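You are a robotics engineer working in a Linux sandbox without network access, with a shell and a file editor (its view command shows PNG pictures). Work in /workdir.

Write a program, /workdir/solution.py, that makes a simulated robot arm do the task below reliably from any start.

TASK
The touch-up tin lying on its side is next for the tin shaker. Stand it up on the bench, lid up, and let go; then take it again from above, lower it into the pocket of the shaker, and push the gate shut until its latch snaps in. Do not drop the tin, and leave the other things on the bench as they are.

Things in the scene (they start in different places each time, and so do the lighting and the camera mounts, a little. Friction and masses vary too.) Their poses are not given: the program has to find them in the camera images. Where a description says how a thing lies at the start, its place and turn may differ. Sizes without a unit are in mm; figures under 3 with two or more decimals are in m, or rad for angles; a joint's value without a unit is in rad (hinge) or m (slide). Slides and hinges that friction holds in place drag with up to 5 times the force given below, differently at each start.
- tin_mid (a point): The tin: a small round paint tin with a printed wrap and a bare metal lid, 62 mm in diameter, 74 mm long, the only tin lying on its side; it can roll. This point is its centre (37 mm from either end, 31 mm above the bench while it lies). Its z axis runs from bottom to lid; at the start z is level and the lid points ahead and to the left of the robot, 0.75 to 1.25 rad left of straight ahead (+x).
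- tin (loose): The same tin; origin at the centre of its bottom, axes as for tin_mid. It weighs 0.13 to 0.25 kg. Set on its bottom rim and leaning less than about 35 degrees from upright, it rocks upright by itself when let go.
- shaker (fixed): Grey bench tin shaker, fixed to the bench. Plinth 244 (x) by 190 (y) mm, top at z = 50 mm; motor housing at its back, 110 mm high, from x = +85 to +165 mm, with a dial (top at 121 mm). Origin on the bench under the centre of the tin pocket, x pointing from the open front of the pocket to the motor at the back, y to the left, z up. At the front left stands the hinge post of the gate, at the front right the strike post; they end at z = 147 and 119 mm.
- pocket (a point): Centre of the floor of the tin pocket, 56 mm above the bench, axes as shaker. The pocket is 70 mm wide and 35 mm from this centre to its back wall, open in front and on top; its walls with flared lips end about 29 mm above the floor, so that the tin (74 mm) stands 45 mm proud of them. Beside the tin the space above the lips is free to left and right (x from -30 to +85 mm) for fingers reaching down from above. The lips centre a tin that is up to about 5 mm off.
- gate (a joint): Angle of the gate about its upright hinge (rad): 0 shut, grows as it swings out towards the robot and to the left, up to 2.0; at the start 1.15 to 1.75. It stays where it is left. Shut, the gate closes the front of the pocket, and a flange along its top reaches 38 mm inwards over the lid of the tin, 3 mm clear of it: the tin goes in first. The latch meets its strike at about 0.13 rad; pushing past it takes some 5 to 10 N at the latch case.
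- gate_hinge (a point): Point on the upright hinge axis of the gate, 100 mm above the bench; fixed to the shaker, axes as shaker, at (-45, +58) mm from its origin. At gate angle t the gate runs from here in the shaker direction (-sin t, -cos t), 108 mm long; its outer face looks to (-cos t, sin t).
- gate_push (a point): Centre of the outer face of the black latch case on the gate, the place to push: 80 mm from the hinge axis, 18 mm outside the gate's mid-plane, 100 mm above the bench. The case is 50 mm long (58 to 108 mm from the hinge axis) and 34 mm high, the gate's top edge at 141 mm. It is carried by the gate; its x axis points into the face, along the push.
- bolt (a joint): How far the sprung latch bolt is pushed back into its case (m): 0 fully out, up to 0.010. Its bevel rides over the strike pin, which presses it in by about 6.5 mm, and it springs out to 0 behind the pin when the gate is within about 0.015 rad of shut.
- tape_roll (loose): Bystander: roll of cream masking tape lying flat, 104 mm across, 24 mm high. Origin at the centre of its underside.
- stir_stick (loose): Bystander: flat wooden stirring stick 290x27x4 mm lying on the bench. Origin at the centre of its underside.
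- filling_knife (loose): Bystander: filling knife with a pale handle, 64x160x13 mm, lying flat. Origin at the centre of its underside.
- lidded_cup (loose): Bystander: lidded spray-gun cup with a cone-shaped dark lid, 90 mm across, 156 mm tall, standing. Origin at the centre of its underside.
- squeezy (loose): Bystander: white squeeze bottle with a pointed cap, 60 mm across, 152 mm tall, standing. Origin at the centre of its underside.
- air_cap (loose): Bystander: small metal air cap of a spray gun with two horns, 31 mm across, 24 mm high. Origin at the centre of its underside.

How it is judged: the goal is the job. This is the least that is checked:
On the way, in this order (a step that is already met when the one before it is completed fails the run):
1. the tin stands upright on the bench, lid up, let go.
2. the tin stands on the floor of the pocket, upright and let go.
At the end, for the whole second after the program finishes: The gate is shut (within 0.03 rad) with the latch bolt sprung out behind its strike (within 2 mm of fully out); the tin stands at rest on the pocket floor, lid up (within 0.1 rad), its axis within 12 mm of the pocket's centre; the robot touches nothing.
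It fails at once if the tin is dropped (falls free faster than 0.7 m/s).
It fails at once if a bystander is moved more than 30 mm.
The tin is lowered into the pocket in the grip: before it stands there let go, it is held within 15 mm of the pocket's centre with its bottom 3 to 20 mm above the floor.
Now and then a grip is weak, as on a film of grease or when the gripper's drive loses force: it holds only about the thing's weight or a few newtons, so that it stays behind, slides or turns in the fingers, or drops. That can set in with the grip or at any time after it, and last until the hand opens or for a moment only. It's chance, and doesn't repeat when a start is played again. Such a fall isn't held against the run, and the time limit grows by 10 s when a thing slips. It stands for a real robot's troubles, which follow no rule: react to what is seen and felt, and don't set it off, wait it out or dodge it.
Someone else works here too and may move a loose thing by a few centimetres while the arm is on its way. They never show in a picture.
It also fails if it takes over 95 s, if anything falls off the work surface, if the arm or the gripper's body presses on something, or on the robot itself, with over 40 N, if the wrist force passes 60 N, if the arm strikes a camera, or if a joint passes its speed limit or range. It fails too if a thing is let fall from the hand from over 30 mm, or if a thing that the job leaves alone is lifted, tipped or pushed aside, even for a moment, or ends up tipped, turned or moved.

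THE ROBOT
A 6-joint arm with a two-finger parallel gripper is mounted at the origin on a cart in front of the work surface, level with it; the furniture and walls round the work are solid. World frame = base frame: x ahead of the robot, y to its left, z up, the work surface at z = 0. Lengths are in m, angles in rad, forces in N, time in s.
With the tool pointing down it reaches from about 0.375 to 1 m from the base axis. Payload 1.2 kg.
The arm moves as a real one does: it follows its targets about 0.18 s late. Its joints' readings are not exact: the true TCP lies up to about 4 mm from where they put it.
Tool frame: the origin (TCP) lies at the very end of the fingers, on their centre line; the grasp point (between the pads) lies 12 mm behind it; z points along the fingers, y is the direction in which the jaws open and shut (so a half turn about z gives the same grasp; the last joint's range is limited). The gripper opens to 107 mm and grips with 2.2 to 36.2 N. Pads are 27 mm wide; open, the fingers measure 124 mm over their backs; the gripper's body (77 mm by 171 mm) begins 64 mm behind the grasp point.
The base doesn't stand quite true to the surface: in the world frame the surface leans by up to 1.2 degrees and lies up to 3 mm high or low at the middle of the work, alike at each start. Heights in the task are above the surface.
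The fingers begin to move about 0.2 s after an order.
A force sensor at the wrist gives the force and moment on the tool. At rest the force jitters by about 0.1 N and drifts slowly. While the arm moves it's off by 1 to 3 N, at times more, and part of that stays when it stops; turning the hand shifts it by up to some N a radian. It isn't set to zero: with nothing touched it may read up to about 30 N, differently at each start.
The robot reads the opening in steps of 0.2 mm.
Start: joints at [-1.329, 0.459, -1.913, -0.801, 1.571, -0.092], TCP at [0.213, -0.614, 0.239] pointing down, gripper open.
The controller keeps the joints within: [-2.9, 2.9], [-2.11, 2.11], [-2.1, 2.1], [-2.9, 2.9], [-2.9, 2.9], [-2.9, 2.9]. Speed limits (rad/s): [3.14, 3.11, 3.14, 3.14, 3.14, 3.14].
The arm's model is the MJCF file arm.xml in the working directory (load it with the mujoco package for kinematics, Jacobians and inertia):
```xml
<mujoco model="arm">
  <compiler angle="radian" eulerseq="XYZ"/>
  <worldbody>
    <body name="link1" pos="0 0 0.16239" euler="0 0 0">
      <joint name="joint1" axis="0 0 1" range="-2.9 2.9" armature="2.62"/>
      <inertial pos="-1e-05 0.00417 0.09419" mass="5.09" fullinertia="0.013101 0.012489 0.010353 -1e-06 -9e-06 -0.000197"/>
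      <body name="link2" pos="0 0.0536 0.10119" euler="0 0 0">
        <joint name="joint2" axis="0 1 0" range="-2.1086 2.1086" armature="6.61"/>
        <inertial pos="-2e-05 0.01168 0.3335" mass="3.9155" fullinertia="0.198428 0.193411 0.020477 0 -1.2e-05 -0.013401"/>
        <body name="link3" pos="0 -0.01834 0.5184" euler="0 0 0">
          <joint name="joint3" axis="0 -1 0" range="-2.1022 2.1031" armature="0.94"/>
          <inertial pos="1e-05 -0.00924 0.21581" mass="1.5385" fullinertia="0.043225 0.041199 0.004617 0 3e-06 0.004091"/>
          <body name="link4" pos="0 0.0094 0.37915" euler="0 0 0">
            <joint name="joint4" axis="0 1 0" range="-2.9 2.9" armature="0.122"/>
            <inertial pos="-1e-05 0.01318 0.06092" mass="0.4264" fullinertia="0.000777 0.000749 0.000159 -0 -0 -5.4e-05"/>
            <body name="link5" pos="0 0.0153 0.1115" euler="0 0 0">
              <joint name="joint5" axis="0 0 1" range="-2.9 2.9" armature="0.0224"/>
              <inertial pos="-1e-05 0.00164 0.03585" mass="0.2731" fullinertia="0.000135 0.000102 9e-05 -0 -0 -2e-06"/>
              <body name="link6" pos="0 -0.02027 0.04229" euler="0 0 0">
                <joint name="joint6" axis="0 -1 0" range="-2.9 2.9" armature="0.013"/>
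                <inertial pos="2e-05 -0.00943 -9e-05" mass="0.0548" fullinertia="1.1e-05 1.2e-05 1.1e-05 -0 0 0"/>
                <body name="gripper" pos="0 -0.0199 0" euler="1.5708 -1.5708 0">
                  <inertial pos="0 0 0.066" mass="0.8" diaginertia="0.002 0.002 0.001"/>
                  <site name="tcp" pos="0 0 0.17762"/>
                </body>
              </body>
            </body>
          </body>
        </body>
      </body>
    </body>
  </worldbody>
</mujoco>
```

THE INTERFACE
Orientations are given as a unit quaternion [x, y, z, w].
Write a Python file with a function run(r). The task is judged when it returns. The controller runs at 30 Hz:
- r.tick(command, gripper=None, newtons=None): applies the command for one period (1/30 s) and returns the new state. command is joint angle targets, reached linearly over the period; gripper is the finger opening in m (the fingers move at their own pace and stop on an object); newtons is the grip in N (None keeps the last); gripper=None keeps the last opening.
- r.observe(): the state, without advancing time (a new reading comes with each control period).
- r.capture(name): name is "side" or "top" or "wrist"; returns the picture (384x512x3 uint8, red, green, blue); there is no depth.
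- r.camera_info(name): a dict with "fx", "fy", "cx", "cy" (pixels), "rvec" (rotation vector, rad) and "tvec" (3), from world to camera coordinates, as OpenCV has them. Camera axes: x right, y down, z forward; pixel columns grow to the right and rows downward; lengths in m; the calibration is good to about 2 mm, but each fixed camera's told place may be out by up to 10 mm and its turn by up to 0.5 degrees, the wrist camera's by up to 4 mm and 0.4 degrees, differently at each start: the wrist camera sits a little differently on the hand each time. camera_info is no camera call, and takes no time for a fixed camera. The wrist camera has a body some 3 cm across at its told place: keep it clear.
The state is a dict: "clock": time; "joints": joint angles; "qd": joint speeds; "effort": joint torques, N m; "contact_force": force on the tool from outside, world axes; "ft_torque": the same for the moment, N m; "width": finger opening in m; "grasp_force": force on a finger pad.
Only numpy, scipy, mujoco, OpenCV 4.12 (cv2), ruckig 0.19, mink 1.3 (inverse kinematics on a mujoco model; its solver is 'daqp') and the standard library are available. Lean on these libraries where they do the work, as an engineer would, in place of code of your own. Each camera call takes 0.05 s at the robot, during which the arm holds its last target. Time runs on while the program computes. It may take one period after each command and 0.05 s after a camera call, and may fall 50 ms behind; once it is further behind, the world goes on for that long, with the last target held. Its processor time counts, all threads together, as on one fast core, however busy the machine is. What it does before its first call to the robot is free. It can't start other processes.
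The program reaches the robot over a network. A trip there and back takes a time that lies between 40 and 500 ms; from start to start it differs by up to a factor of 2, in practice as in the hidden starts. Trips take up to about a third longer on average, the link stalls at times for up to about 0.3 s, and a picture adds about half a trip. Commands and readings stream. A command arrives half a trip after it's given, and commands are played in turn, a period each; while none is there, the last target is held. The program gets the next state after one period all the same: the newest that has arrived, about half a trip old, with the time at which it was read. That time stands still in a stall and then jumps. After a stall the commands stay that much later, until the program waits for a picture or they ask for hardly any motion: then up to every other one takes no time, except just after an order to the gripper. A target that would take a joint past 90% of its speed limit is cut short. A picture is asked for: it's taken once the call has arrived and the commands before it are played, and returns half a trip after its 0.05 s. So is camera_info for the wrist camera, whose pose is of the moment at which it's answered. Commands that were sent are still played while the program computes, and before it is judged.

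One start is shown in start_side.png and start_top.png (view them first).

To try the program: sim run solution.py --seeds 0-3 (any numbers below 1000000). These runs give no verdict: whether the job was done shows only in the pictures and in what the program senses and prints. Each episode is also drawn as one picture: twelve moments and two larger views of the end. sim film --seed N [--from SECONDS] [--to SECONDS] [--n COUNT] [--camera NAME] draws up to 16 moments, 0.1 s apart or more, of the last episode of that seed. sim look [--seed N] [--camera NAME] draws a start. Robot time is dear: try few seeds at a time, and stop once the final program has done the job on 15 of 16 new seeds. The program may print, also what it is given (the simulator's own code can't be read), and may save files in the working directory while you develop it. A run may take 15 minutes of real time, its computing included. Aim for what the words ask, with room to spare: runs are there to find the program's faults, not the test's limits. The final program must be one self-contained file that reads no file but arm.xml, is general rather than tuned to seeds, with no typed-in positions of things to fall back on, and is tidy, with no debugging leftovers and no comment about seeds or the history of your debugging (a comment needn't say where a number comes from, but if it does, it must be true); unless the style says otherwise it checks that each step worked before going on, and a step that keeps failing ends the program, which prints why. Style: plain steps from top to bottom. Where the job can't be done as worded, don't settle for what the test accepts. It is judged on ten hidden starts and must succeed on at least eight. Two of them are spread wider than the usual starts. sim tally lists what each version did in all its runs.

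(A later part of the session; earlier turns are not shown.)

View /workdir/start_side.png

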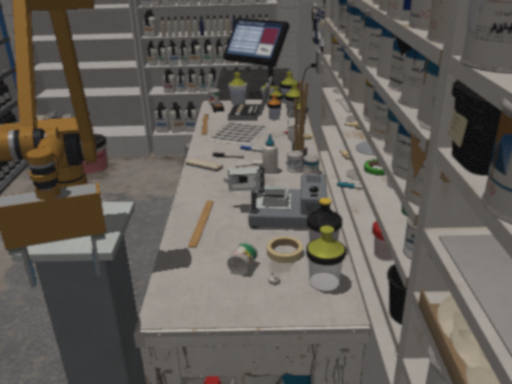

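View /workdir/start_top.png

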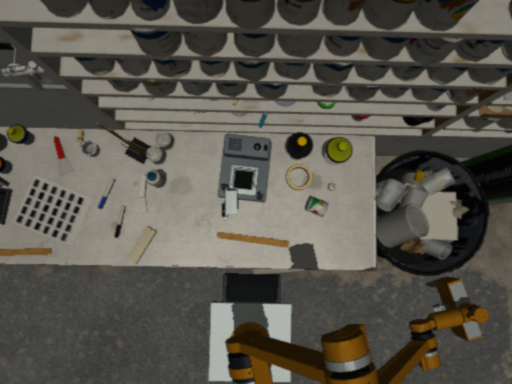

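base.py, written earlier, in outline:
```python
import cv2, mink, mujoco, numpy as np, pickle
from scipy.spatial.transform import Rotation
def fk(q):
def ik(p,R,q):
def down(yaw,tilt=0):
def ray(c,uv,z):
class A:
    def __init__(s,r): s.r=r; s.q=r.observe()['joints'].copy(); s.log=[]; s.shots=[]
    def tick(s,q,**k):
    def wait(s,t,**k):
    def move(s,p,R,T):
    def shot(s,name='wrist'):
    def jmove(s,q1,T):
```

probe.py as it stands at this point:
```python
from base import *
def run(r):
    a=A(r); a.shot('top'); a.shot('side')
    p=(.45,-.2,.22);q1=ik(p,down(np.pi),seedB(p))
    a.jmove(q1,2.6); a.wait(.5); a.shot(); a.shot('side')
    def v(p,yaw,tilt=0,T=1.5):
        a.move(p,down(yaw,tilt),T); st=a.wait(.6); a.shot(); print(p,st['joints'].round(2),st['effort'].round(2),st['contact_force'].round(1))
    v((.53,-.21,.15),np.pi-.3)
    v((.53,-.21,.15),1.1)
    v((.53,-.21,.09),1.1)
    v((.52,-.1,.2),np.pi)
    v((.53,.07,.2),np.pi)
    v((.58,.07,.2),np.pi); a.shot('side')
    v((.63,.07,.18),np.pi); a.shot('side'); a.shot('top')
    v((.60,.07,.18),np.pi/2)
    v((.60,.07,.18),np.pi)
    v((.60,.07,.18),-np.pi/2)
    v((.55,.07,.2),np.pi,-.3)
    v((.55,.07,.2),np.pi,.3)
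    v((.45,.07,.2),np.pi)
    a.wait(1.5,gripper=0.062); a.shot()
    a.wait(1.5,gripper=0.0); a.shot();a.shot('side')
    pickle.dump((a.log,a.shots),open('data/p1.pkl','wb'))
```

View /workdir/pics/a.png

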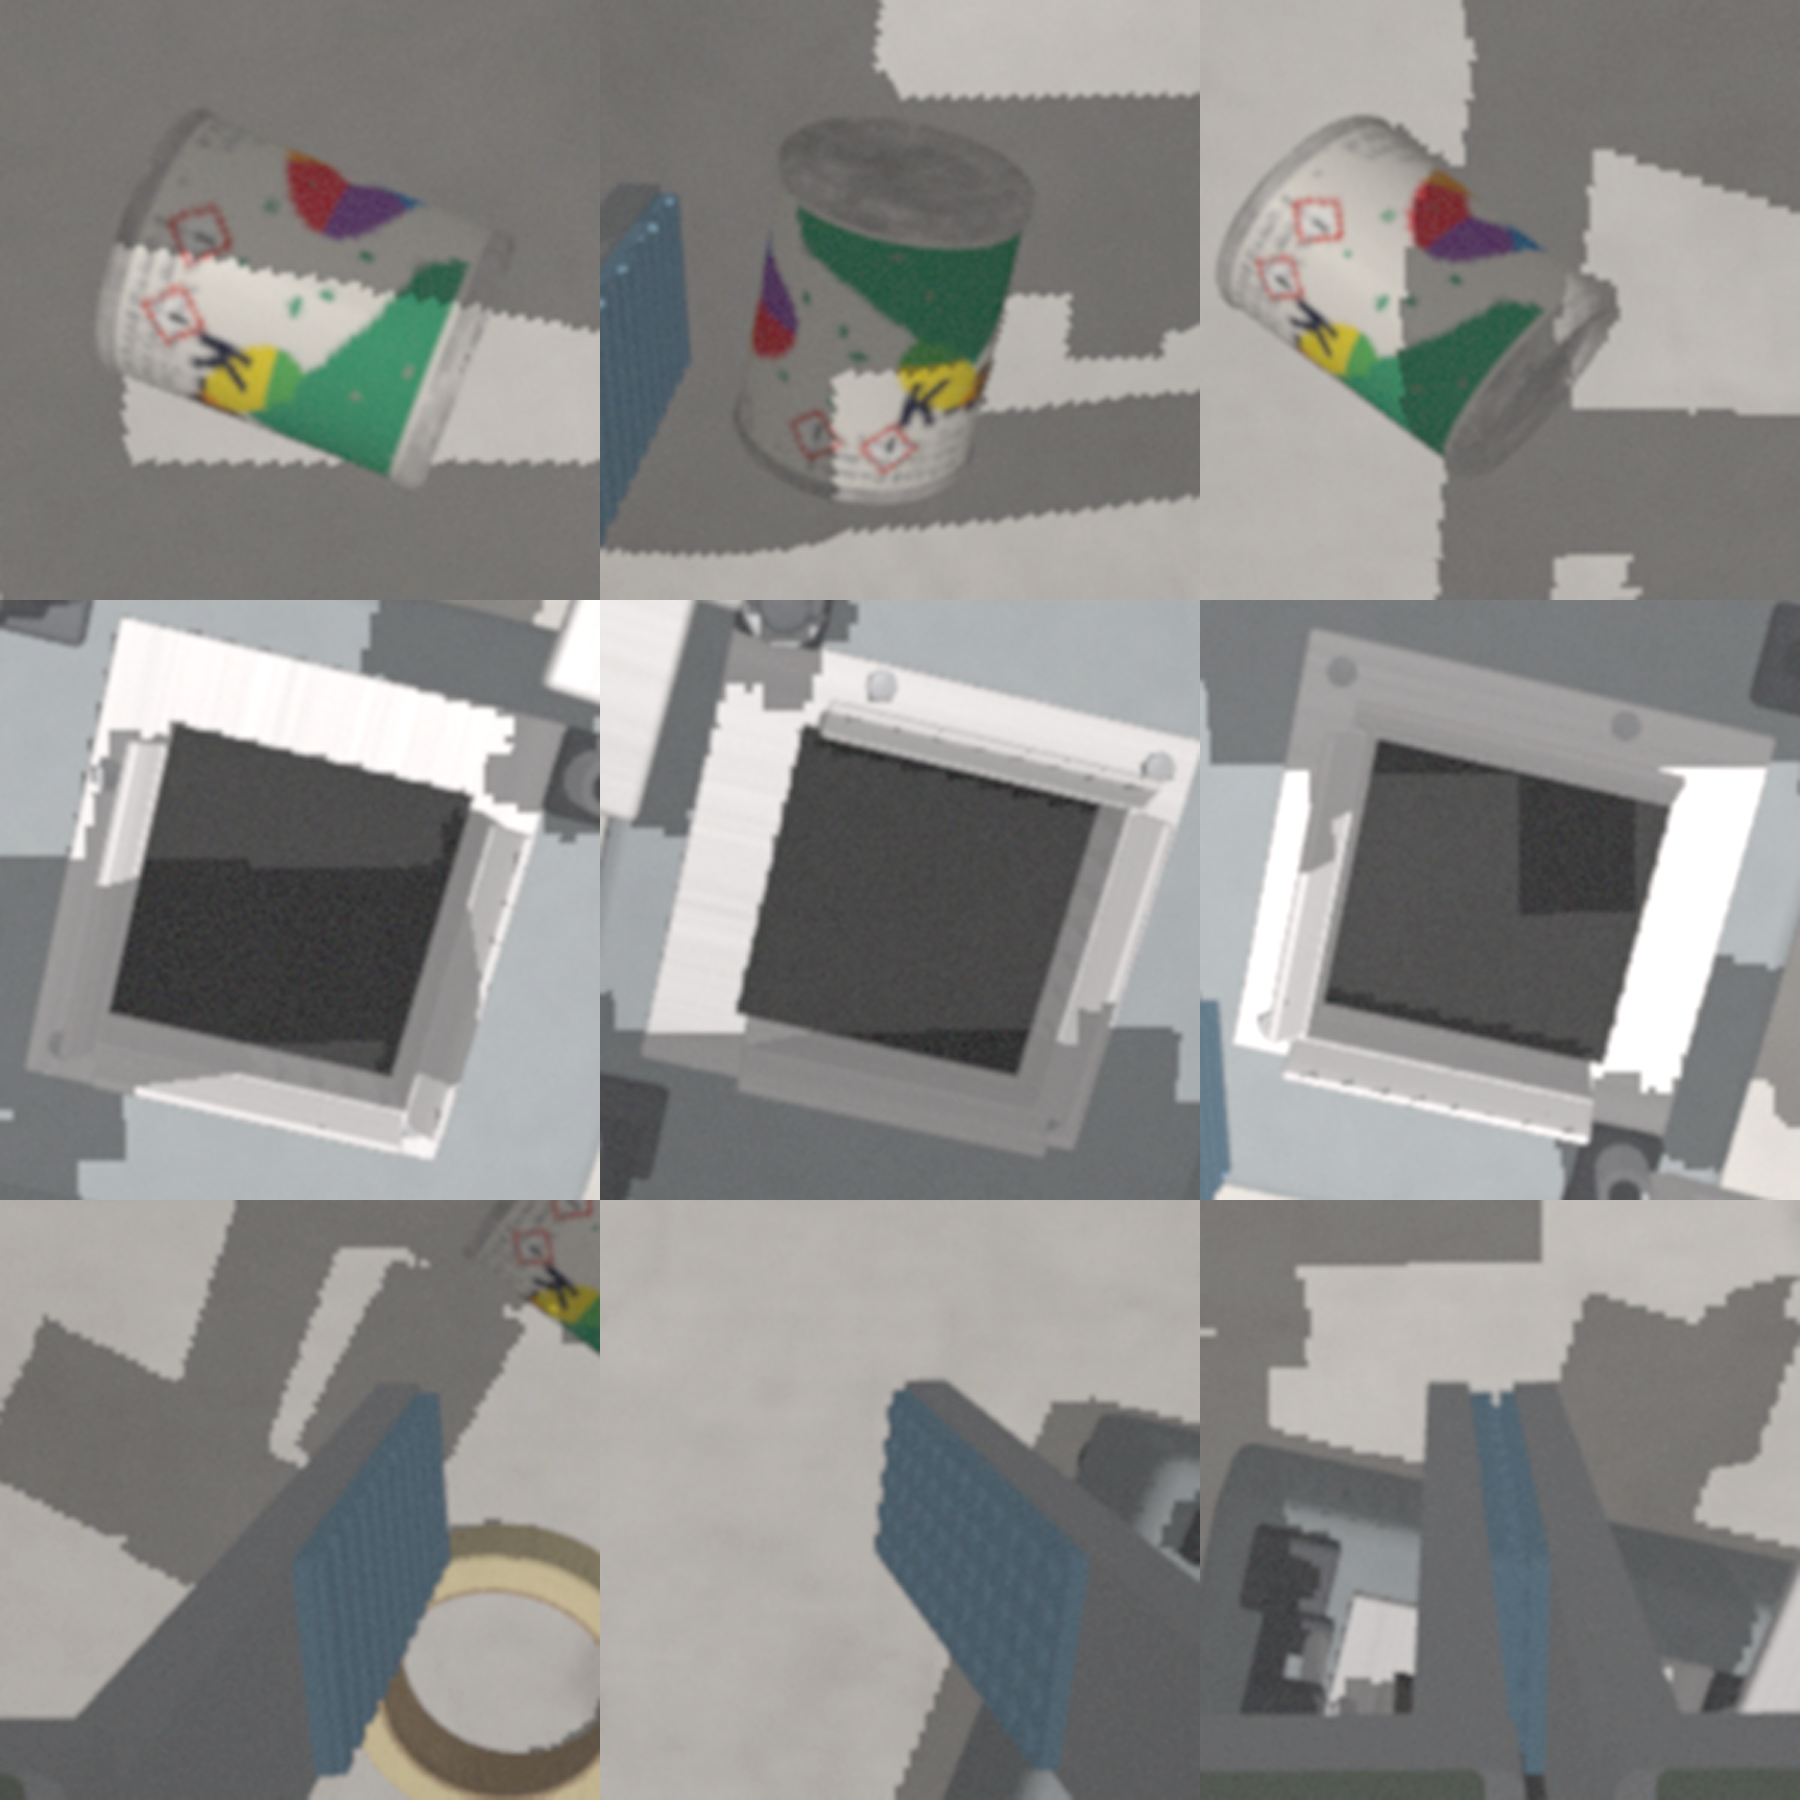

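```bash
cd /workdir; cat > cal.py <<'E'
from base import *
from scipy.optimize import least_squares
from scipy.ndimage import map_coordinates
np.set_printoptions(suppress=True,precision=2,linewidth=150)
log,sh=pickle.load(open('data/p1.pkl','rb'))
W=[s for s in sh if s[0]=='wrist']
c=W[0][2];R=cv2.Rodrigues(c['rvec'])[0];p,T=fk(W[0][3]['joints']);o0=T.T@(-R.T@c['tvec']-p);R0=T.T@R.T
def proj(P,q,e):
    p,T=fk(q) if q is not None else (np.zeros(3),np.eye(3));Rc=T@Rotation.from_rotvec(e[3:6]).as_matrix()@R0;o=p+T@(o0+e[:3]);X=(P-o)@Rc
    return X[...,:2]/X[...,2:]*c['fx']*(1+(e[6] if len(e)>6 else 0))+[c['cx'],c['cy']]
def mat(x):
    r=Rotation.from_euler('z',x[3]).as_matrix();a,b=x[4:6]
    return np.array([[a,b,0],[-a,b,0],[-a,-b,0],[a,-b,0]])@r.T+x[:3]
def edges(g,uv,k):
    out=[]
    for i in range(4):
        a,b=uv[i],uv[(i+1)%4];n=np.array([b[1]-a[1],a[0]-b[0]]);n/=np.linalg.norm(n)
        if n@(a-uv.mean(0))<0:n=-n
        s=np.arange(-k,k+.01,.25);P=a+np.linspace(.12,.88,20)[:,None]*(b-a);Q=P[:,None]+s[None,:,None]*n
        v=map_coordinates(g,[Q[...,1],Q[...,0]],order=3,mode='nearest')
        lv=np.log(v+20);d=np.gradient(lv,axis=1);j=d.argmax(1)
        d2=np.gradient(v,axis=1)
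        j=np.array([max(jj-4,0)+d2[m,max(jj-4,0):jj+5].argmax() for m,jj in enumerate(j)])
        out.append(P+s[j][:,None]*n)
    return np.array(out)
x=np.array([.632,.07,.056,-.24,.034,.034]);e=np.zeros(7);idx=[5,6,7,8,9,10,12]
for k in (14,5,3):
    E={i:edges(W[i][1].astype(float).mean(2),proj(mat(x),W[i][3]['joints'],e),k) for i in idx}
    def res(v):
        out=[]
        for i in idx:
            uv=proj(mat(v[:6]),W[i][3]['joints'],v[6:])
            for j in range(4):
                a,b=uv[j],uv[(j+1)%4];n=np.array([b[1]-a[1],a[0]-b[0]]);n/=np.linalg.norm(n);out.append((E[i][j]-a)@n)
        return np.r_[np.concatenate(out),v[6:9]/.002,v[9:12]/.004,v[12]/.002]
    s=least_squares(res,np.r_[x,e],loss='soft_l1',f_scale=.5,x_scale=.001);x,e=s.x[:6],s.x[6:]
    print(x*1000,e*1000)
print(np.median(s.fun[:-7].reshape(len(idx),4,20),2))
pickle.dump((e,x),open('data/e0.pkl','wb'))
def back(uv,y):
    d=Rotation.from_rotvec(e[3:6]).as_matrix()@R0@[(uv[0]-c['cx'])/c['fx'],(uv[1]-c['cy'])/c['fx'],1];o=o0+e[:3]
    return 1000*(o+d*(y-o[1])/d[1])
for uv in [(438,1397),(450,1556),(348,1773),(322,1775),(305,1560),(420,1395)]: print(back((uv[0]/3,184+(uv[1]-1200)/3),-.0534))
for uv in [(892,1395),(876,1550),(1035,1768),(1058,1770),(1075,1558),(908,1392)]: print(back((312+(uv[0]-600)/3,184+(uv[1]-1200)/3),.0534))
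E
python cal.py
```

```text
[ 625.72   77.93   46.57 -256.62   33.29   35.71] [-9.09 14.74 -9.46 51.76 50.54 20.02  0.15]
[ 623.58   78.93   54.38 -245.51   32.03   35.1 ] [ 1.38  0.63  0.47  6.54  8.71 10.69  0.  ]
[ 623.11   78.95   57.03 -246.42   31.73   34.75] [ 3.17 -0.46  2.    2.32  0.24 11.05 -0.01]
[[ 0.43 -0.31  0.79 -0.14]
 [ 0.21  0.39 -0.06  0.07]
 [-0.75  1.49 -0.5   0.33]
 [ 1.54  0.28  0.25  0.15]
 [-0.35 -0.49 -0.15  0.03]
 [-0.52  0.01 -3.   -0.5 ]
 [ 0.15 -1.3   1.86 -0.13]]
[ 11.85 -53.4    2.22]
[-12.19 -53.4    1.5 ]
[-13.74 -53.4  -43.02]
[ -8.87 -53.4  -49.57]
[ 14.31 -53.4  -47.51]
[ 15.31 -53.4   -5.83]
[13.71 53.4  -4.43]
[-9.32 53.4  -3.89]
[ -9.05  53.4  -49.48]
[ -6.19  53.4  -53.47]
[ 15.64  53.4  -51.36]
[16.1  53.4  -9.45]
```

```bash
cd /workdir; python - <<'E'
s=open('cal.py').read()
s=s.replace("x=np.array([.632,.07,.056,-.24,.034,.034]);e=np.zeros(7)","x=np.array([.623,.079,.056,-.246,.033,.035]);e=np.array([.002,0,.002,0,0,0,0])").replace("(14,5,3)","(7,5,4,4,3,3)")
s+='''
ims=[]
for i in idx+[11]:
    uv=proj(mat(x),W[i][3]['joints'],e);m=uv.mean(0).round();im=cv2.resize(cv2.getRectSubPix(W[i][1][:,:,::-1].copy(),(161,161),tuple(m)),None,fx=3,fy=3)
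    cv2.polylines(im,[((uv-m+80.5)*3).astype('int32')],True,(0,0,255));ims.append(im)
cv2.imwrite('pics/a.png',np.vstack([np.hstack(ims[:4]),np.hstack(ims[4:])]))
'''
open('cal.py','w').write(s)
E
python cal.py
```

View /workdir/pics/a.png

```text
[ 619.73   80.2    56.11 -244.56   35.31   34.58] [ 4.32  0.96  2.86  6.32 -3.   10.22  0.36]
[ 619.5    80.15   56.88 -242.96   35.24   34.43] [ 5.1   0.62  3.89  5.29 -6.93  9.68  0.3 ]
[ 619.51   80.16   56.88 -242.72   35.23   34.42] [ 5.05  0.72  3.92  5.61 -6.8   9.65  0.3 ]
[ 619.5    80.15   56.95 -242.74   35.23   34.41] [ 5.13  0.71  3.97  5.54 -7.14  9.8   0.28]
[ 619.5    80.15   56.87 -242.67   35.24   34.43] [ 5.02  0.69  3.84  5.54 -6.59  9.6   0.29]
[ 619.48   80.15   56.93 -242.73   35.23   34.41] [ 5.1   0.59  4.01  5.14 -7.02  9.75  0.28]
[[ 0.26 -0.5   0.48 -0.24]
 [ 0.25  0.02 -0.5   0.  ]
 [-0.75 -0.07 -0.99  0.49]
 [ 1.25  1.29  0.   -0.12]
 [-0.49 -0.22 -0.51  0.25]
 [-0.1   1.04  2.98 -0.12]
 [-0.01 -0.49  1.51 -0.25]]
[ 11.66 -53.4    5.95]
[-12.79 -53.4    5.15]
[-14.29 -53.4  -39.74]
[ -9.31 -53.4  -46.35]
[ 14.33 -53.4  -44.17]
[ 15.21 -53.4   -2.14]
[15.33 53.4  -4.43]
[-7.39 53.4  -4.13]
[ -6.63  53.4  -49.39]
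[ -3.77  53.4  -53.32]
[ 17.7   53.4  -51.02]
[17.74 53.4  -9.4 ]
```

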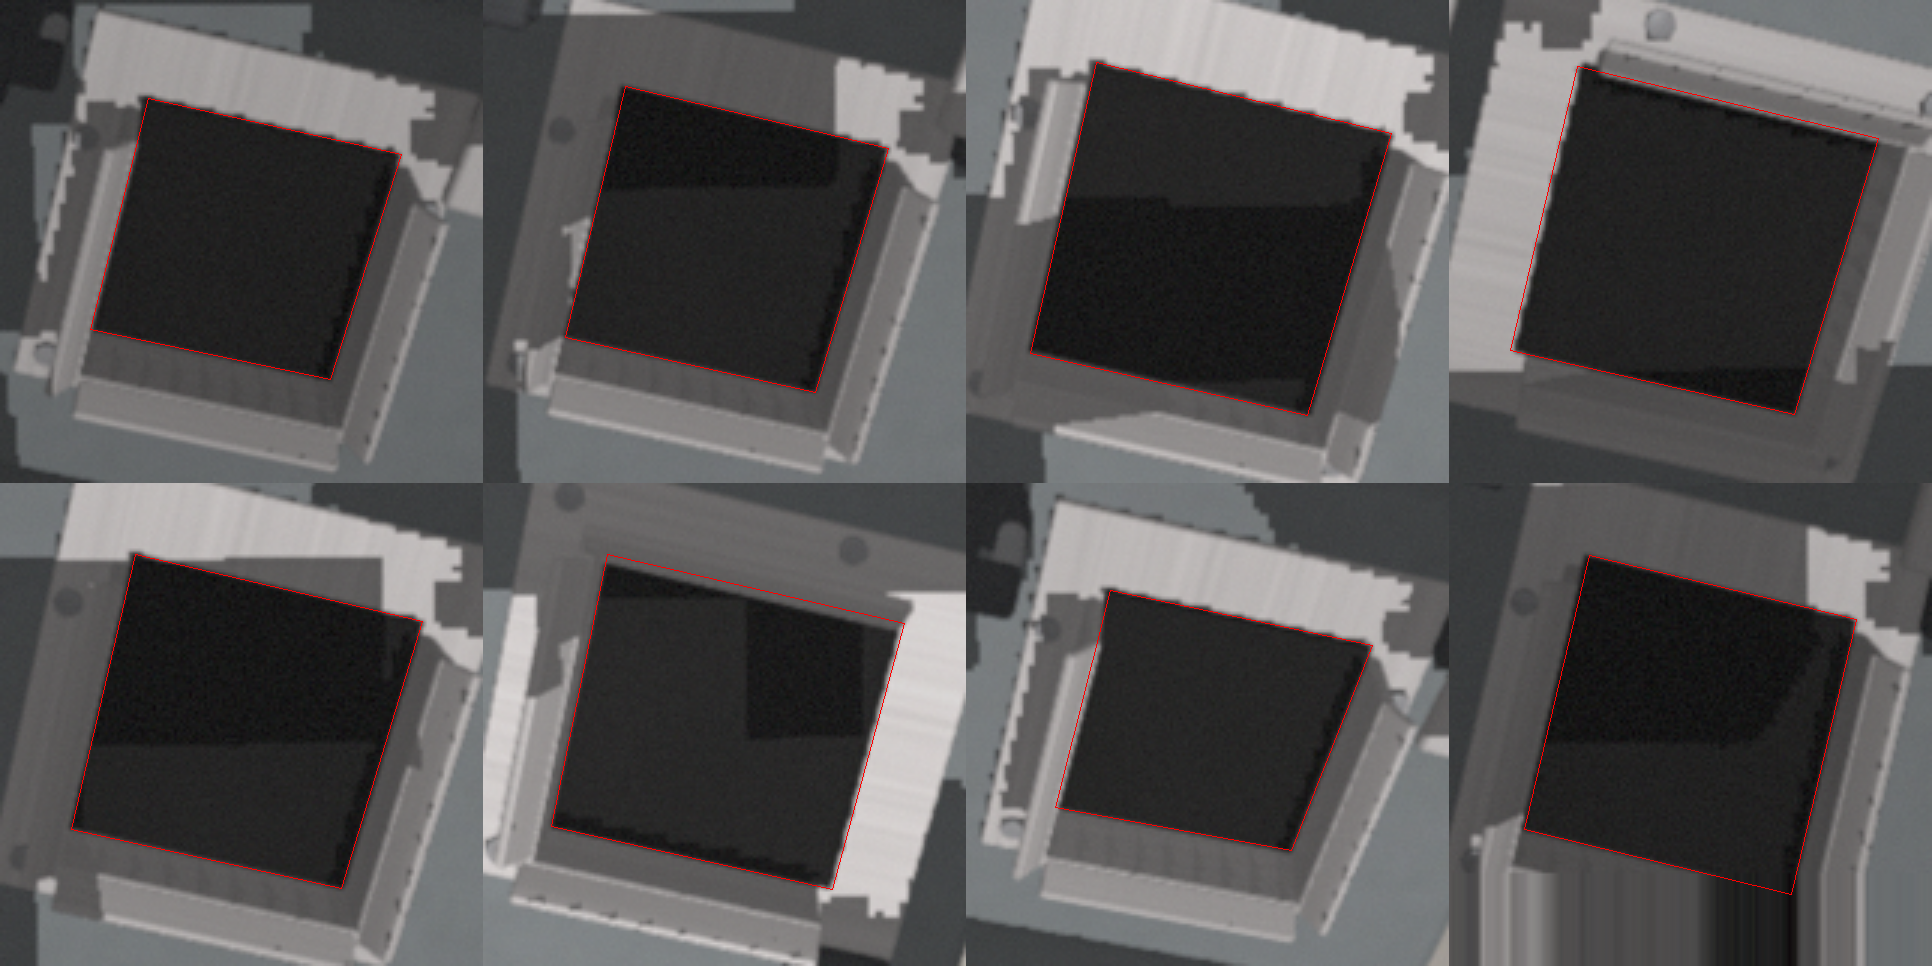

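```bash
cd /workdir; python - <<'E'
s=open('cal.py').read()
s=s[:s.index("x=np.array([.623")]
s+='''
def pad(g,sg,w):
    a,z0,z1,t,dy=g
    f=sg*(w/2+dy);b=f+sg*t
    return np.array([[a,f,z1],[-a,f,z1],[-a,f,z0],[-a,b,z0],[a,b,z0],[a,b,z1]])
PE=[(0,1),(1,2),(3,4),(4,5),(5,0)]
def blue(im):
    f=im.astype(float)+8;return np.log(f[...,2]/f[...,0])
def pedges(g,uv,k):
    out=[]
    for i,j in PE:
        a,b=uv[i],uv[j];n=np.array([b[1]-a[1],a[0]-b[0]]);n/=np.linalg.norm(n)
        if n@(a-uv.mean(0))<0:n=-n
        s=np.arange(-k,k+.01,.25);P=a+np.linspace(.15,.85,20 if i!=5 else 4)[:,None]*(b-a);Q=P[:,None]+s[None,:,None]*n
        v=map_coordinates(g,[Q[...,1],Q[...,0]],order=3,mode='nearest');out.append(P+s[np.gradient(v,axis=1).argmin(1)][:,None]*n)
    return out
x=np.array([.621,.080,.056,-.243,.035,.035]);e=np.array([.002,-.003,.002,0,0,0,0]);idx=[5,6,7,8,9,10,12];g=np.array([.0125,-.048,-.001,.002,0])
e[1]=-.002
pv=[(5,-1),(5,1),(1,1),(2,-1),(14,1),(14,-1)]
for k in (7,5,4,4,3,3):
    E={i:edges(W[i][1].astype(float).mean(2),proj(mat(x),W[i][3]['joints'],e),k) for i in idx}
    P={(i,sg):pedges(cv2.GaussianBlur(blue(W[i][1]),(0,0),.8),proj(pad(g,sg,W[i][3]['width']),None,e),k) for i,sg in pv}
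    ok={}
    for i in idx:
        p,T=fk(W[i][3]['joints']);o=Rotation.from_euler('z',-x[3]).apply(p+T@o0-x[:3]);ok[i]=[o[1]<.035,1,o[1]>-.035,o[0]<.035]
    def res(v):
        out=[]
        for i in idx:
            uv=proj(mat(v[:6]),W[i][3]['joints'],v[6:13])
            for j in range(4):
                a,b=uv[j],uv[(j+1)%4];n=np.array([b[1]-a[1],a[0]-b[0]]);n/=np.linalg.norm(n);out.append((E[i][j]-a)@n*ok[i][j])
        for i,sg in pv:
            uv=proj(pad(v[13:],sg,W[i][3]['width']),None,v[6:13])
            for m,(j,l) in enumerate(PE):
                a,b=uv[j],uv[l];n=np.array([b[1]-a[1],a[0]-b[0]]);n/=np.linalg.norm(n);out.append((P[i,sg][m]-a)@n*.5)
        return np.r_[np.concatenate(out),v[6:9]/.002,v[9:12]/.003,v[12]/.002]
    s=least_squares(res,np.r_[x,e,g],loss='soft_l1',f_scale=.5,x_scale=.001);x,e,g=s.x[:6],s.x[6:13],s.x[13:]
    print(x*1000,e*1000,g*1000)
print(np.median(s.fun[:len(idx)*80].reshape(len(idx),4,20),2))
pickle.dump((e,x),open('data/e0.pkl','wb'))
ims=[]
for i,sg in pv:
    uv=proj(pad(g,sg,W[i][3]['width']),None,e);m=uv.mean(0).round();im=cv2.resize(cv2.getRectSubPix(W[i][1][:,:,::-1].copy(),(141,141),tuple(m)),None,fx=4,fy=4)
    cv2.polylines(im,[((uv-m+70.5)*4).astype('int32')],True,(0,0,255));ims.append(im)
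cv2.imwrite('pics/a.png',np.vstack([np.hstack(ims[:3]),np.hstack(ims[3:])]))
'''
open('cal2.py','w').write(s)
E
python cal2.py
```

View /workdir/pics/a.png

```text
[ 620.07   79.97   55.76 -238.75   35.43   35.46] [ 0.44 -3.42  1.04 -6.07  8.94  2.83 -0.78] [ 11.93 -47.48  -3.06   3.1   -0.19]
[ 620.05   80.     55.91 -239.47   35.41   35.43] [ 0.64 -3.38  1.13 -6.29  8.17  3.76 -0.8 ] [ 12.11 -47.6   -2.56   2.9   -0.05]
[ 620.06   80.     55.87 -239.35   35.41   35.44] [ 0.62 -3.36  1.09 -6.25  8.28  3.87 -0.86] [ 12.1  -47.62  -2.58   2.91  -0.05]
[ 620.05   80.     55.91 -239.13   35.4    35.43] [ 0.63 -3.37  1.11 -6.26  8.22  3.83 -0.79] [ 12.1  -47.61  -2.56   2.91  -0.06]
[ 620.04   80.     55.86 -239.42   35.41   35.43] [ 0.62 -3.35  1.1  -6.18  8.36  3.9  -0.88] [ 12.1  -47.6   -2.55   2.91  -0.05]
[ 620.05   80.01   55.88 -239.33   35.4    35.42] [ 0.6  -3.35  1.09 -6.18  8.38  3.85 -0.75] [ 12.11 -47.63  -2.58   2.9   -0.06]
[[ 0.13 -0.14  0.    0.01]
 [ 0.26 -0.    0.    0.25]
 [-0.12  0.01 -0.02 -0.01]
 [ 0.   -0.01 -0.03 -0.25]
 [-0.12  0.5   0.   -0.25]
 [-0.25  0.11  0.    0.25]
 [ 0.01 -0.26  0.   -0.25]]
```

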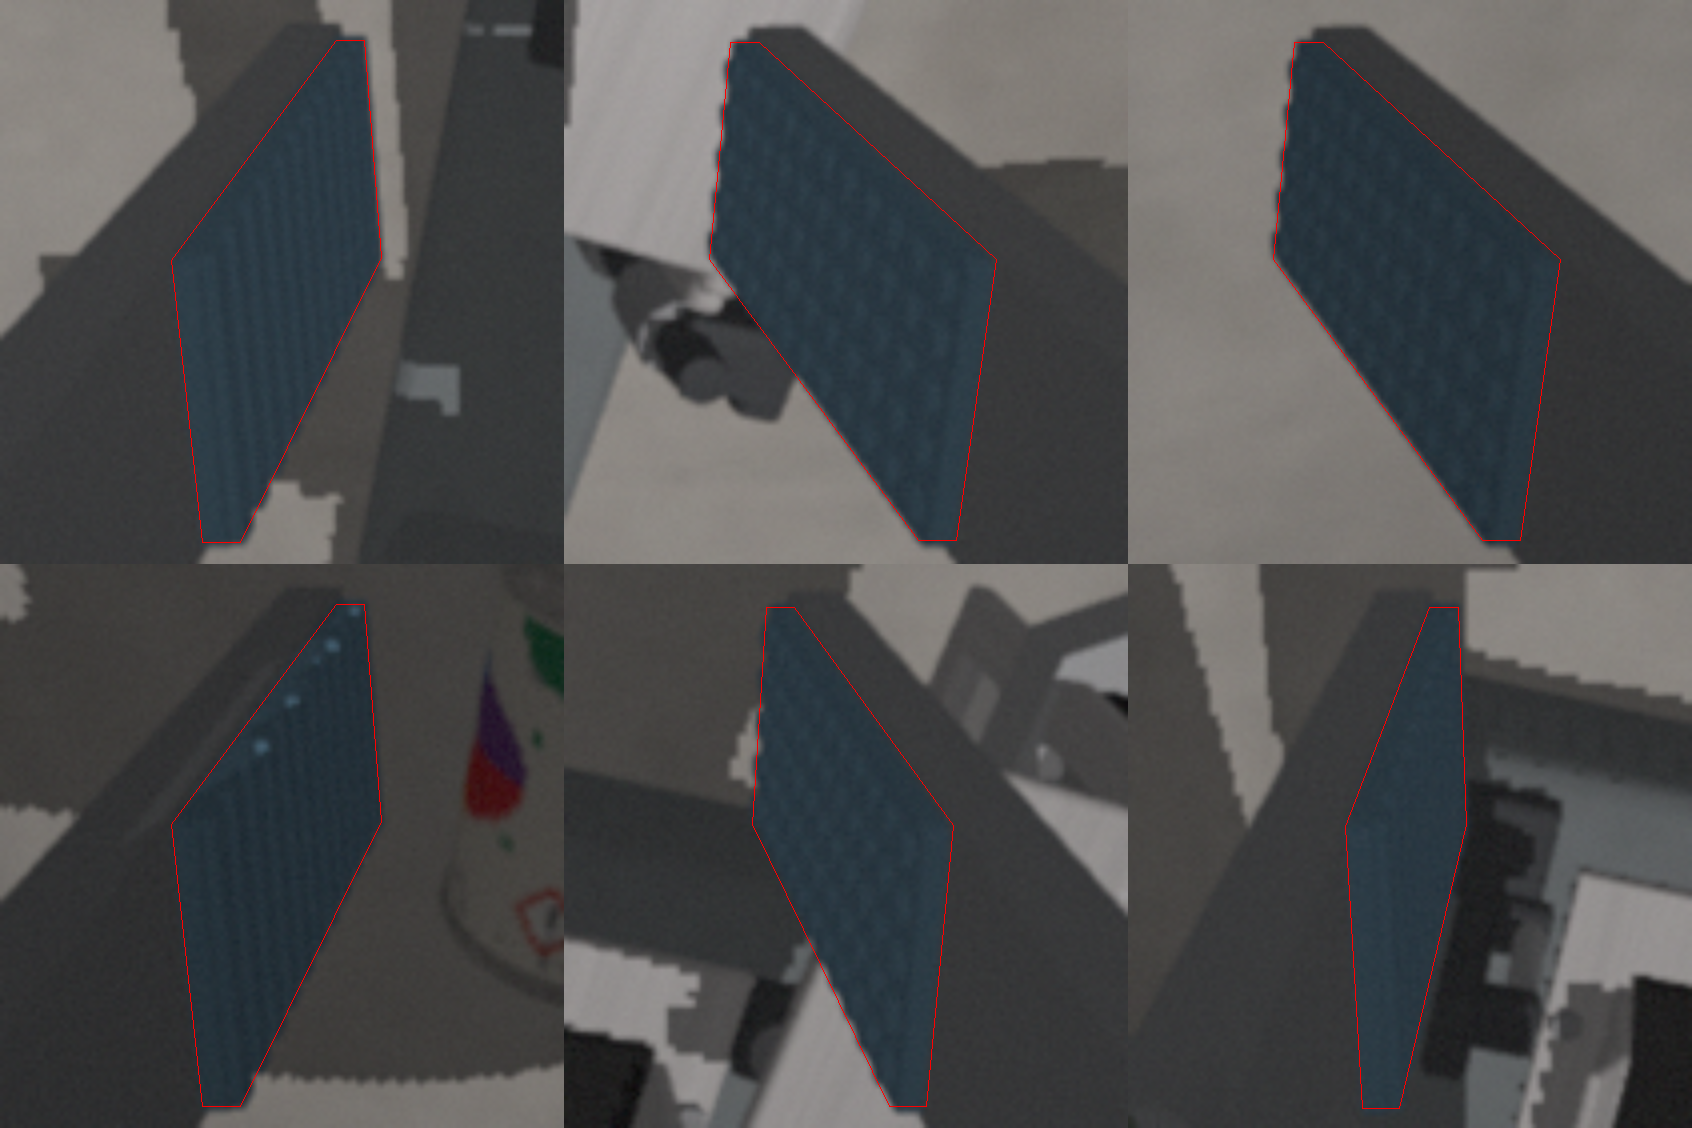

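```bash
cd /workdir; python - <<'E'
s=open('cal.py').read()
s=s[:s.index("def mat(x)")]
s+='''
e,x=pickle.load(open('data/e0.pkl','rb'))
pts=[(1,-1,[(205,110),(108,365),(130,220)],(80,30)),(1,1,[(505,232),(415,488),(468,370)],(80,30)),
(2,1,[(780,155),(870,118),(960,130),(1034,190)],(120-200,184)),(2,-1,[(737,415),(790,485),(870,502),(950,478)],(-80,184)),
(4,1,[(1612,300),(1475,475),(1560,410)],(-400,20)),(4,-1,[(1218,275),(1270,170),(1360,117)],(-400,20))]
th=np.linspace(0,2*np.pi,1500)
def ring(v,s):
    a=np.array([np.cos(v[3]),np.sin(v[3]),0]);b=np.cross([0,0,1],a)
    return v[:3]+s*.036*a+.031*(np.cos(th)[:,None]*b+np.sin(th)[:,None]*[0,0,1])
def res(v):
    return [np.linalg.norm(proj(ring(v,s),W[i][3]['joints'],e)-(np.array(p)/3+o),axis=1).min() for i,s,P,o in pts for p in P]
r=least_squares(res,[.52,-.2,.031,.9],x_scale=[.01,.01,.01,.1],diff_step=1e-3);print(r.x*1000,r.fun)
ims=[]
for i in range(5):
    im=cv2.resize(W[i][1][:,:,::-1],None,fx=3,fy=3);im=(im*1.4).clip(0,255).astype('uint8')
    for s in (-1,1):
        uv=(proj(ring(r.x,s),W[i][3]['joints'],e)+.5)*3
        for p in uv[::20]: cv2.circle(im,tuple(p.astype(int)),1,(0,0,255))
    ims.append(cv2.getRectSubPix(im,(560,560),tuple(proj(r.x[:3],W[i][3]['joints'],e)*3)))
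cv2.imwrite('pics/a.png',np.vstack([np.hstack(ims[:2]),np.hstack(ims[2:4])]))
# gate
def back(i,uv,z):
    p,T=fk(W[i][3]['joints']);d=T@Rotation.from_rotvec(e[3:6]).as_matrix()@R0@[(uv[0]-c['cx'])/c['fx'],(uv[1]-c['cy'])/c['fx'],1];o=p+T@(o0+e[:3])
    P=o+d*(z-o[2])/d[2];return 1000*(Rotation.from_euler('z',-x[3]).apply(P-x[:3])[:2]-[-.045,.058])
for z in (.135,.141):
  print([back(6,uv,z) for uv in [(412,44),(358,187),(413,224),(492,62)]]);print([back(8,uv,z) for uv in [(30,20),(20,101),(203,157),(224,85)]])
'''
open('cal3.py','w').write(s)
E
python cal3.py
```

View /workdir/pics/a.png

```text
[ 466.38 -248.29   28.44  902.63] [0.1  0.88 0.46 2.38 1.11 1.62 0.7  0.77 2.32 0.8  0.78 0.64 0.08 1.95 1.18 1.17 1.04 1.87 3.26 0.75]
[array([-103.69,  -30.11]), array([-25.27, -34.94]), array([-11.82,   2.19]), array([-105.11,   13.28])]
[array([-105.82,    4.25]), array([-106.87,  -33.09]), array([-15.87, -39.12]), array([-13.12,  -2.97])]
[array([-102.47,  -32.11]), array([-26.16, -36.81]), array([-13.08,  -0.68]), array([-103.84,   10.11])]
[array([-102.64,    3.95]), array([-103.65,  -32.28]), array([-15.36, -38.13]), array([-12.7 ,  -3.05])]
```

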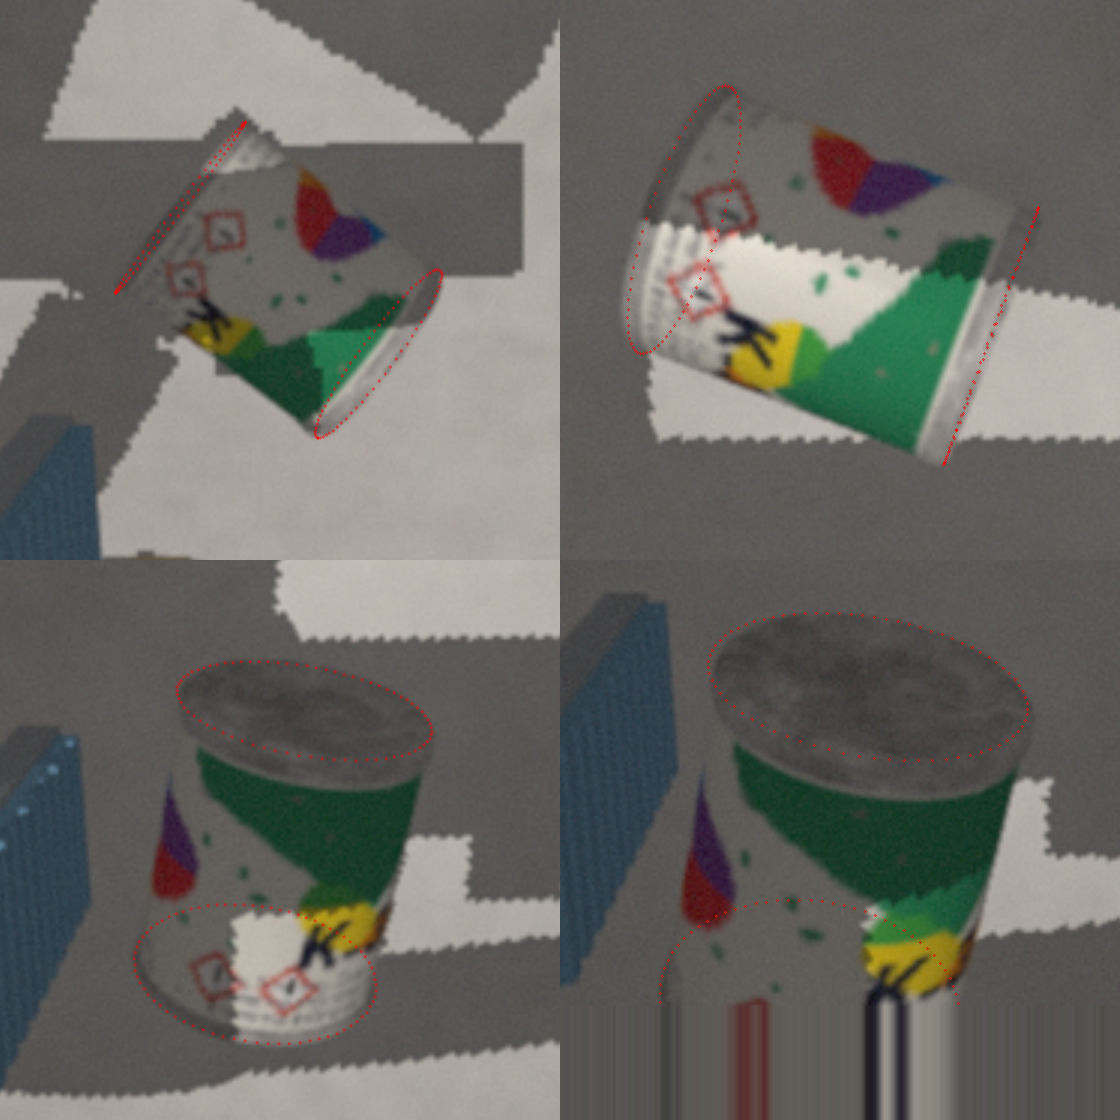

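```bash
cd /workdir; python -c "
from base import *
np.set_printoptions(suppress=True,precision=2,linewidth=150)
log,sh=pickle.load(open('data/p1.pkl','rb'))
# end of first cartesian move
for i in range(128,162,2): print(i,round(log[i][1]['clock'],3),(fk(log[i][0])[0]-fk(log[i][1]['joints'])[0])*1000,(fk(log[i][0])[0]-fk(log[i-1][0])[0])*1000)
print([ (round(s['clock'],2),round(s['width'],4)) for q,s in log[-92:-44:2]])
g=np.array([.466,-.248,.031]);rad=np.arctan2(g[1],g[0])
for al in (.26,.35,.44):
  R=down(.9,al);q=ik(g+.012*R[:,2],R,seedB(g)+[0,0,0,0,0,1.5]);print(q,CFG.data.body('link4').xpos)
  for phi in (1.57,1.3,1.15,1.0):
    qq=q
    for u in np.linspace(0,1,10):
        R=down(.9+u*(rad+phi-.9),al-u*np.pi/2);qq=ik(g+[0,0,.01]+.012*R[:,2],R,qq)
    print('   ',al,phi,qq,CFG.data.body('link4').xpos,CFG.data.body('link6').xpos)
"
```

```text
128 5.05 [ 21.58  -2.66 -18.65] [ 2.35 -0.29 -2.06]
130 5.117 [ 19.44  -2.44 -16.63] [ 1.93 -0.24 -1.69]
132 5.183 [ 16.8   -2.14 -14.1 ] [ 1.48 -0.19 -1.29]
134 5.25 [ 13.8   -1.81 -11.26] [ 1.03 -0.13 -0.9 ]
136 5.308 [11.17 -1.52 -8.79] [ 0.61 -0.08 -0.54]
138 5.383 [ 7.6  -1.11 -5.56] [ 0.28 -0.03 -0.24]
140 5.442 [ 5.21 -0.81 -3.56] [ 0.06 -0.01 -0.05]
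142 5.517 [ 2.8  -0.46 -1.73] [0. 0. 0.]
144 5.583 [ 1.44 -0.25 -0.83] [0. 0. 0.]
146 5.65 [ 0.71 -0.12 -0.48] [0. 0. 0.]
148 5.717 [ 0.33 -0.02 -0.42] [0. 0. 0.]
150 5.783 [ 0.14  0.03 -0.47] [0. 0. 0.]
152 5.85 [ 0.05  0.07 -0.46] [0. 0. 0.]
154 5.917 [ 0.02  0.07 -0.41] [0. 0. 0.]
156 5.983 [ 0.01  0.07 -0.31] [0. 0. 0.]
158 6.05 [ 0.01  0.04 -0.2 ] [0. 0. 0.]
160 6.358 [ 0.    0.   -0.02] [0. 0. 0.]
[(35.72, 0.1068), (35.77, 0.1068), (35.85, 0.1068), (35.91, 0.1068), (35.98, 0.101), (36.05, 0.0889), (36.12, 0.0755), (36.18, 0.0655), (36.25, 0.0628), (36.32, 0.0622), (36.38, 0.0621), (36.44, 0.0621), (36.52, 0.0621), (36.58, 0.0621), (36.64, 0.0621), (36.71, 0.0621), (36.78, 0.0621), (36.85, 0.0621), (36.92, 0.0621), (36.98, 0.0621), (37.04, 0.0621), (37.12, 0.0621), (37.42, 0.0621), (37.49, 0.0621)]
[-0.5   1.06 -1.4   2.3  -1.31  1.74] [ 0.63 -0.29  0.22]
    0.26 1.57 [-0.96  1.46 -1.35  2.94 -2.61  0.47] [ 0.41 -0.5  -0.04] [ 0.38 -0.41  0.09]
    0.26 1.3 [-0.99  1.39 -1.44  2.59 -2.8   0.83] [ 0.38 -0.5  -0.01] [ 0.34 -0.38  0.09]
    0.26 1.15 [-1.    1.3  -1.51  2.23 -2.87  1.23] [ 0.37 -0.5   0.04] [ 0.32 -0.36  0.09]
    0.26 1.0 [-1.    1.13 -1.66  1.7  -2.88  1.8 ] [ 0.36 -0.48  0.13] [ 0.31 -0.34  0.09]
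[-0.47  1.08 -1.38  2.32 -1.23  1.78] [ 0.64 -0.28  0.21]
    0.35 1.57 [-0.95  1.42 -1.33  2.84 -2.57  0.61] [ 0.42 -0.51 -0.01] [ 0.38 -0.4   0.1 ]
    0.35 1.3 [-0.98  1.33 -1.44  2.48 -2.73  0.99] [ 0.39 -0.51  0.03] [ 0.35 -0.37  0.1 ]
    0.35 1.15 [-0.99  1.24 -1.53  2.16 -2.78  1.35] [ 0.38 -0.5   0.08] [ 0.33 -0.35  0.1 ]
    0.35 1.0 [-0.99  1.11 -1.66  1.75 -2.78  1.78] [ 0.37 -0.48  0.14] [ 0.31 -0.33  0.1 ]
[-0.44  1.1  -1.36  2.35 -1.14  1.82] [ 0.65 -0.26  0.2 ]
    0.44 1.57 [-0.94  1.37 -1.33  2.75 -2.53  0.73] [ 0.43 -0.51  0.02] [ 0.39 -0.4   0.12]
    0.44 1.3 [-0.97  1.28 -1.45  2.39 -2.66  1.11] [ 0.41 -0.51  0.07] [ 0.35 -0.37  0.12]
    0.44 1.15 [-0.97  1.19 -1.54  2.11 -2.7   1.42] [ 0.39 -0.5   0.11] [ 0.33 -0.35  0.12]
    0.44 1.0 [-0.97  1.08 -1.67  1.78 -2.69  1.77] [ 0.38 -0.47  0.16] [ 0.32 -0.33  0.12]
```

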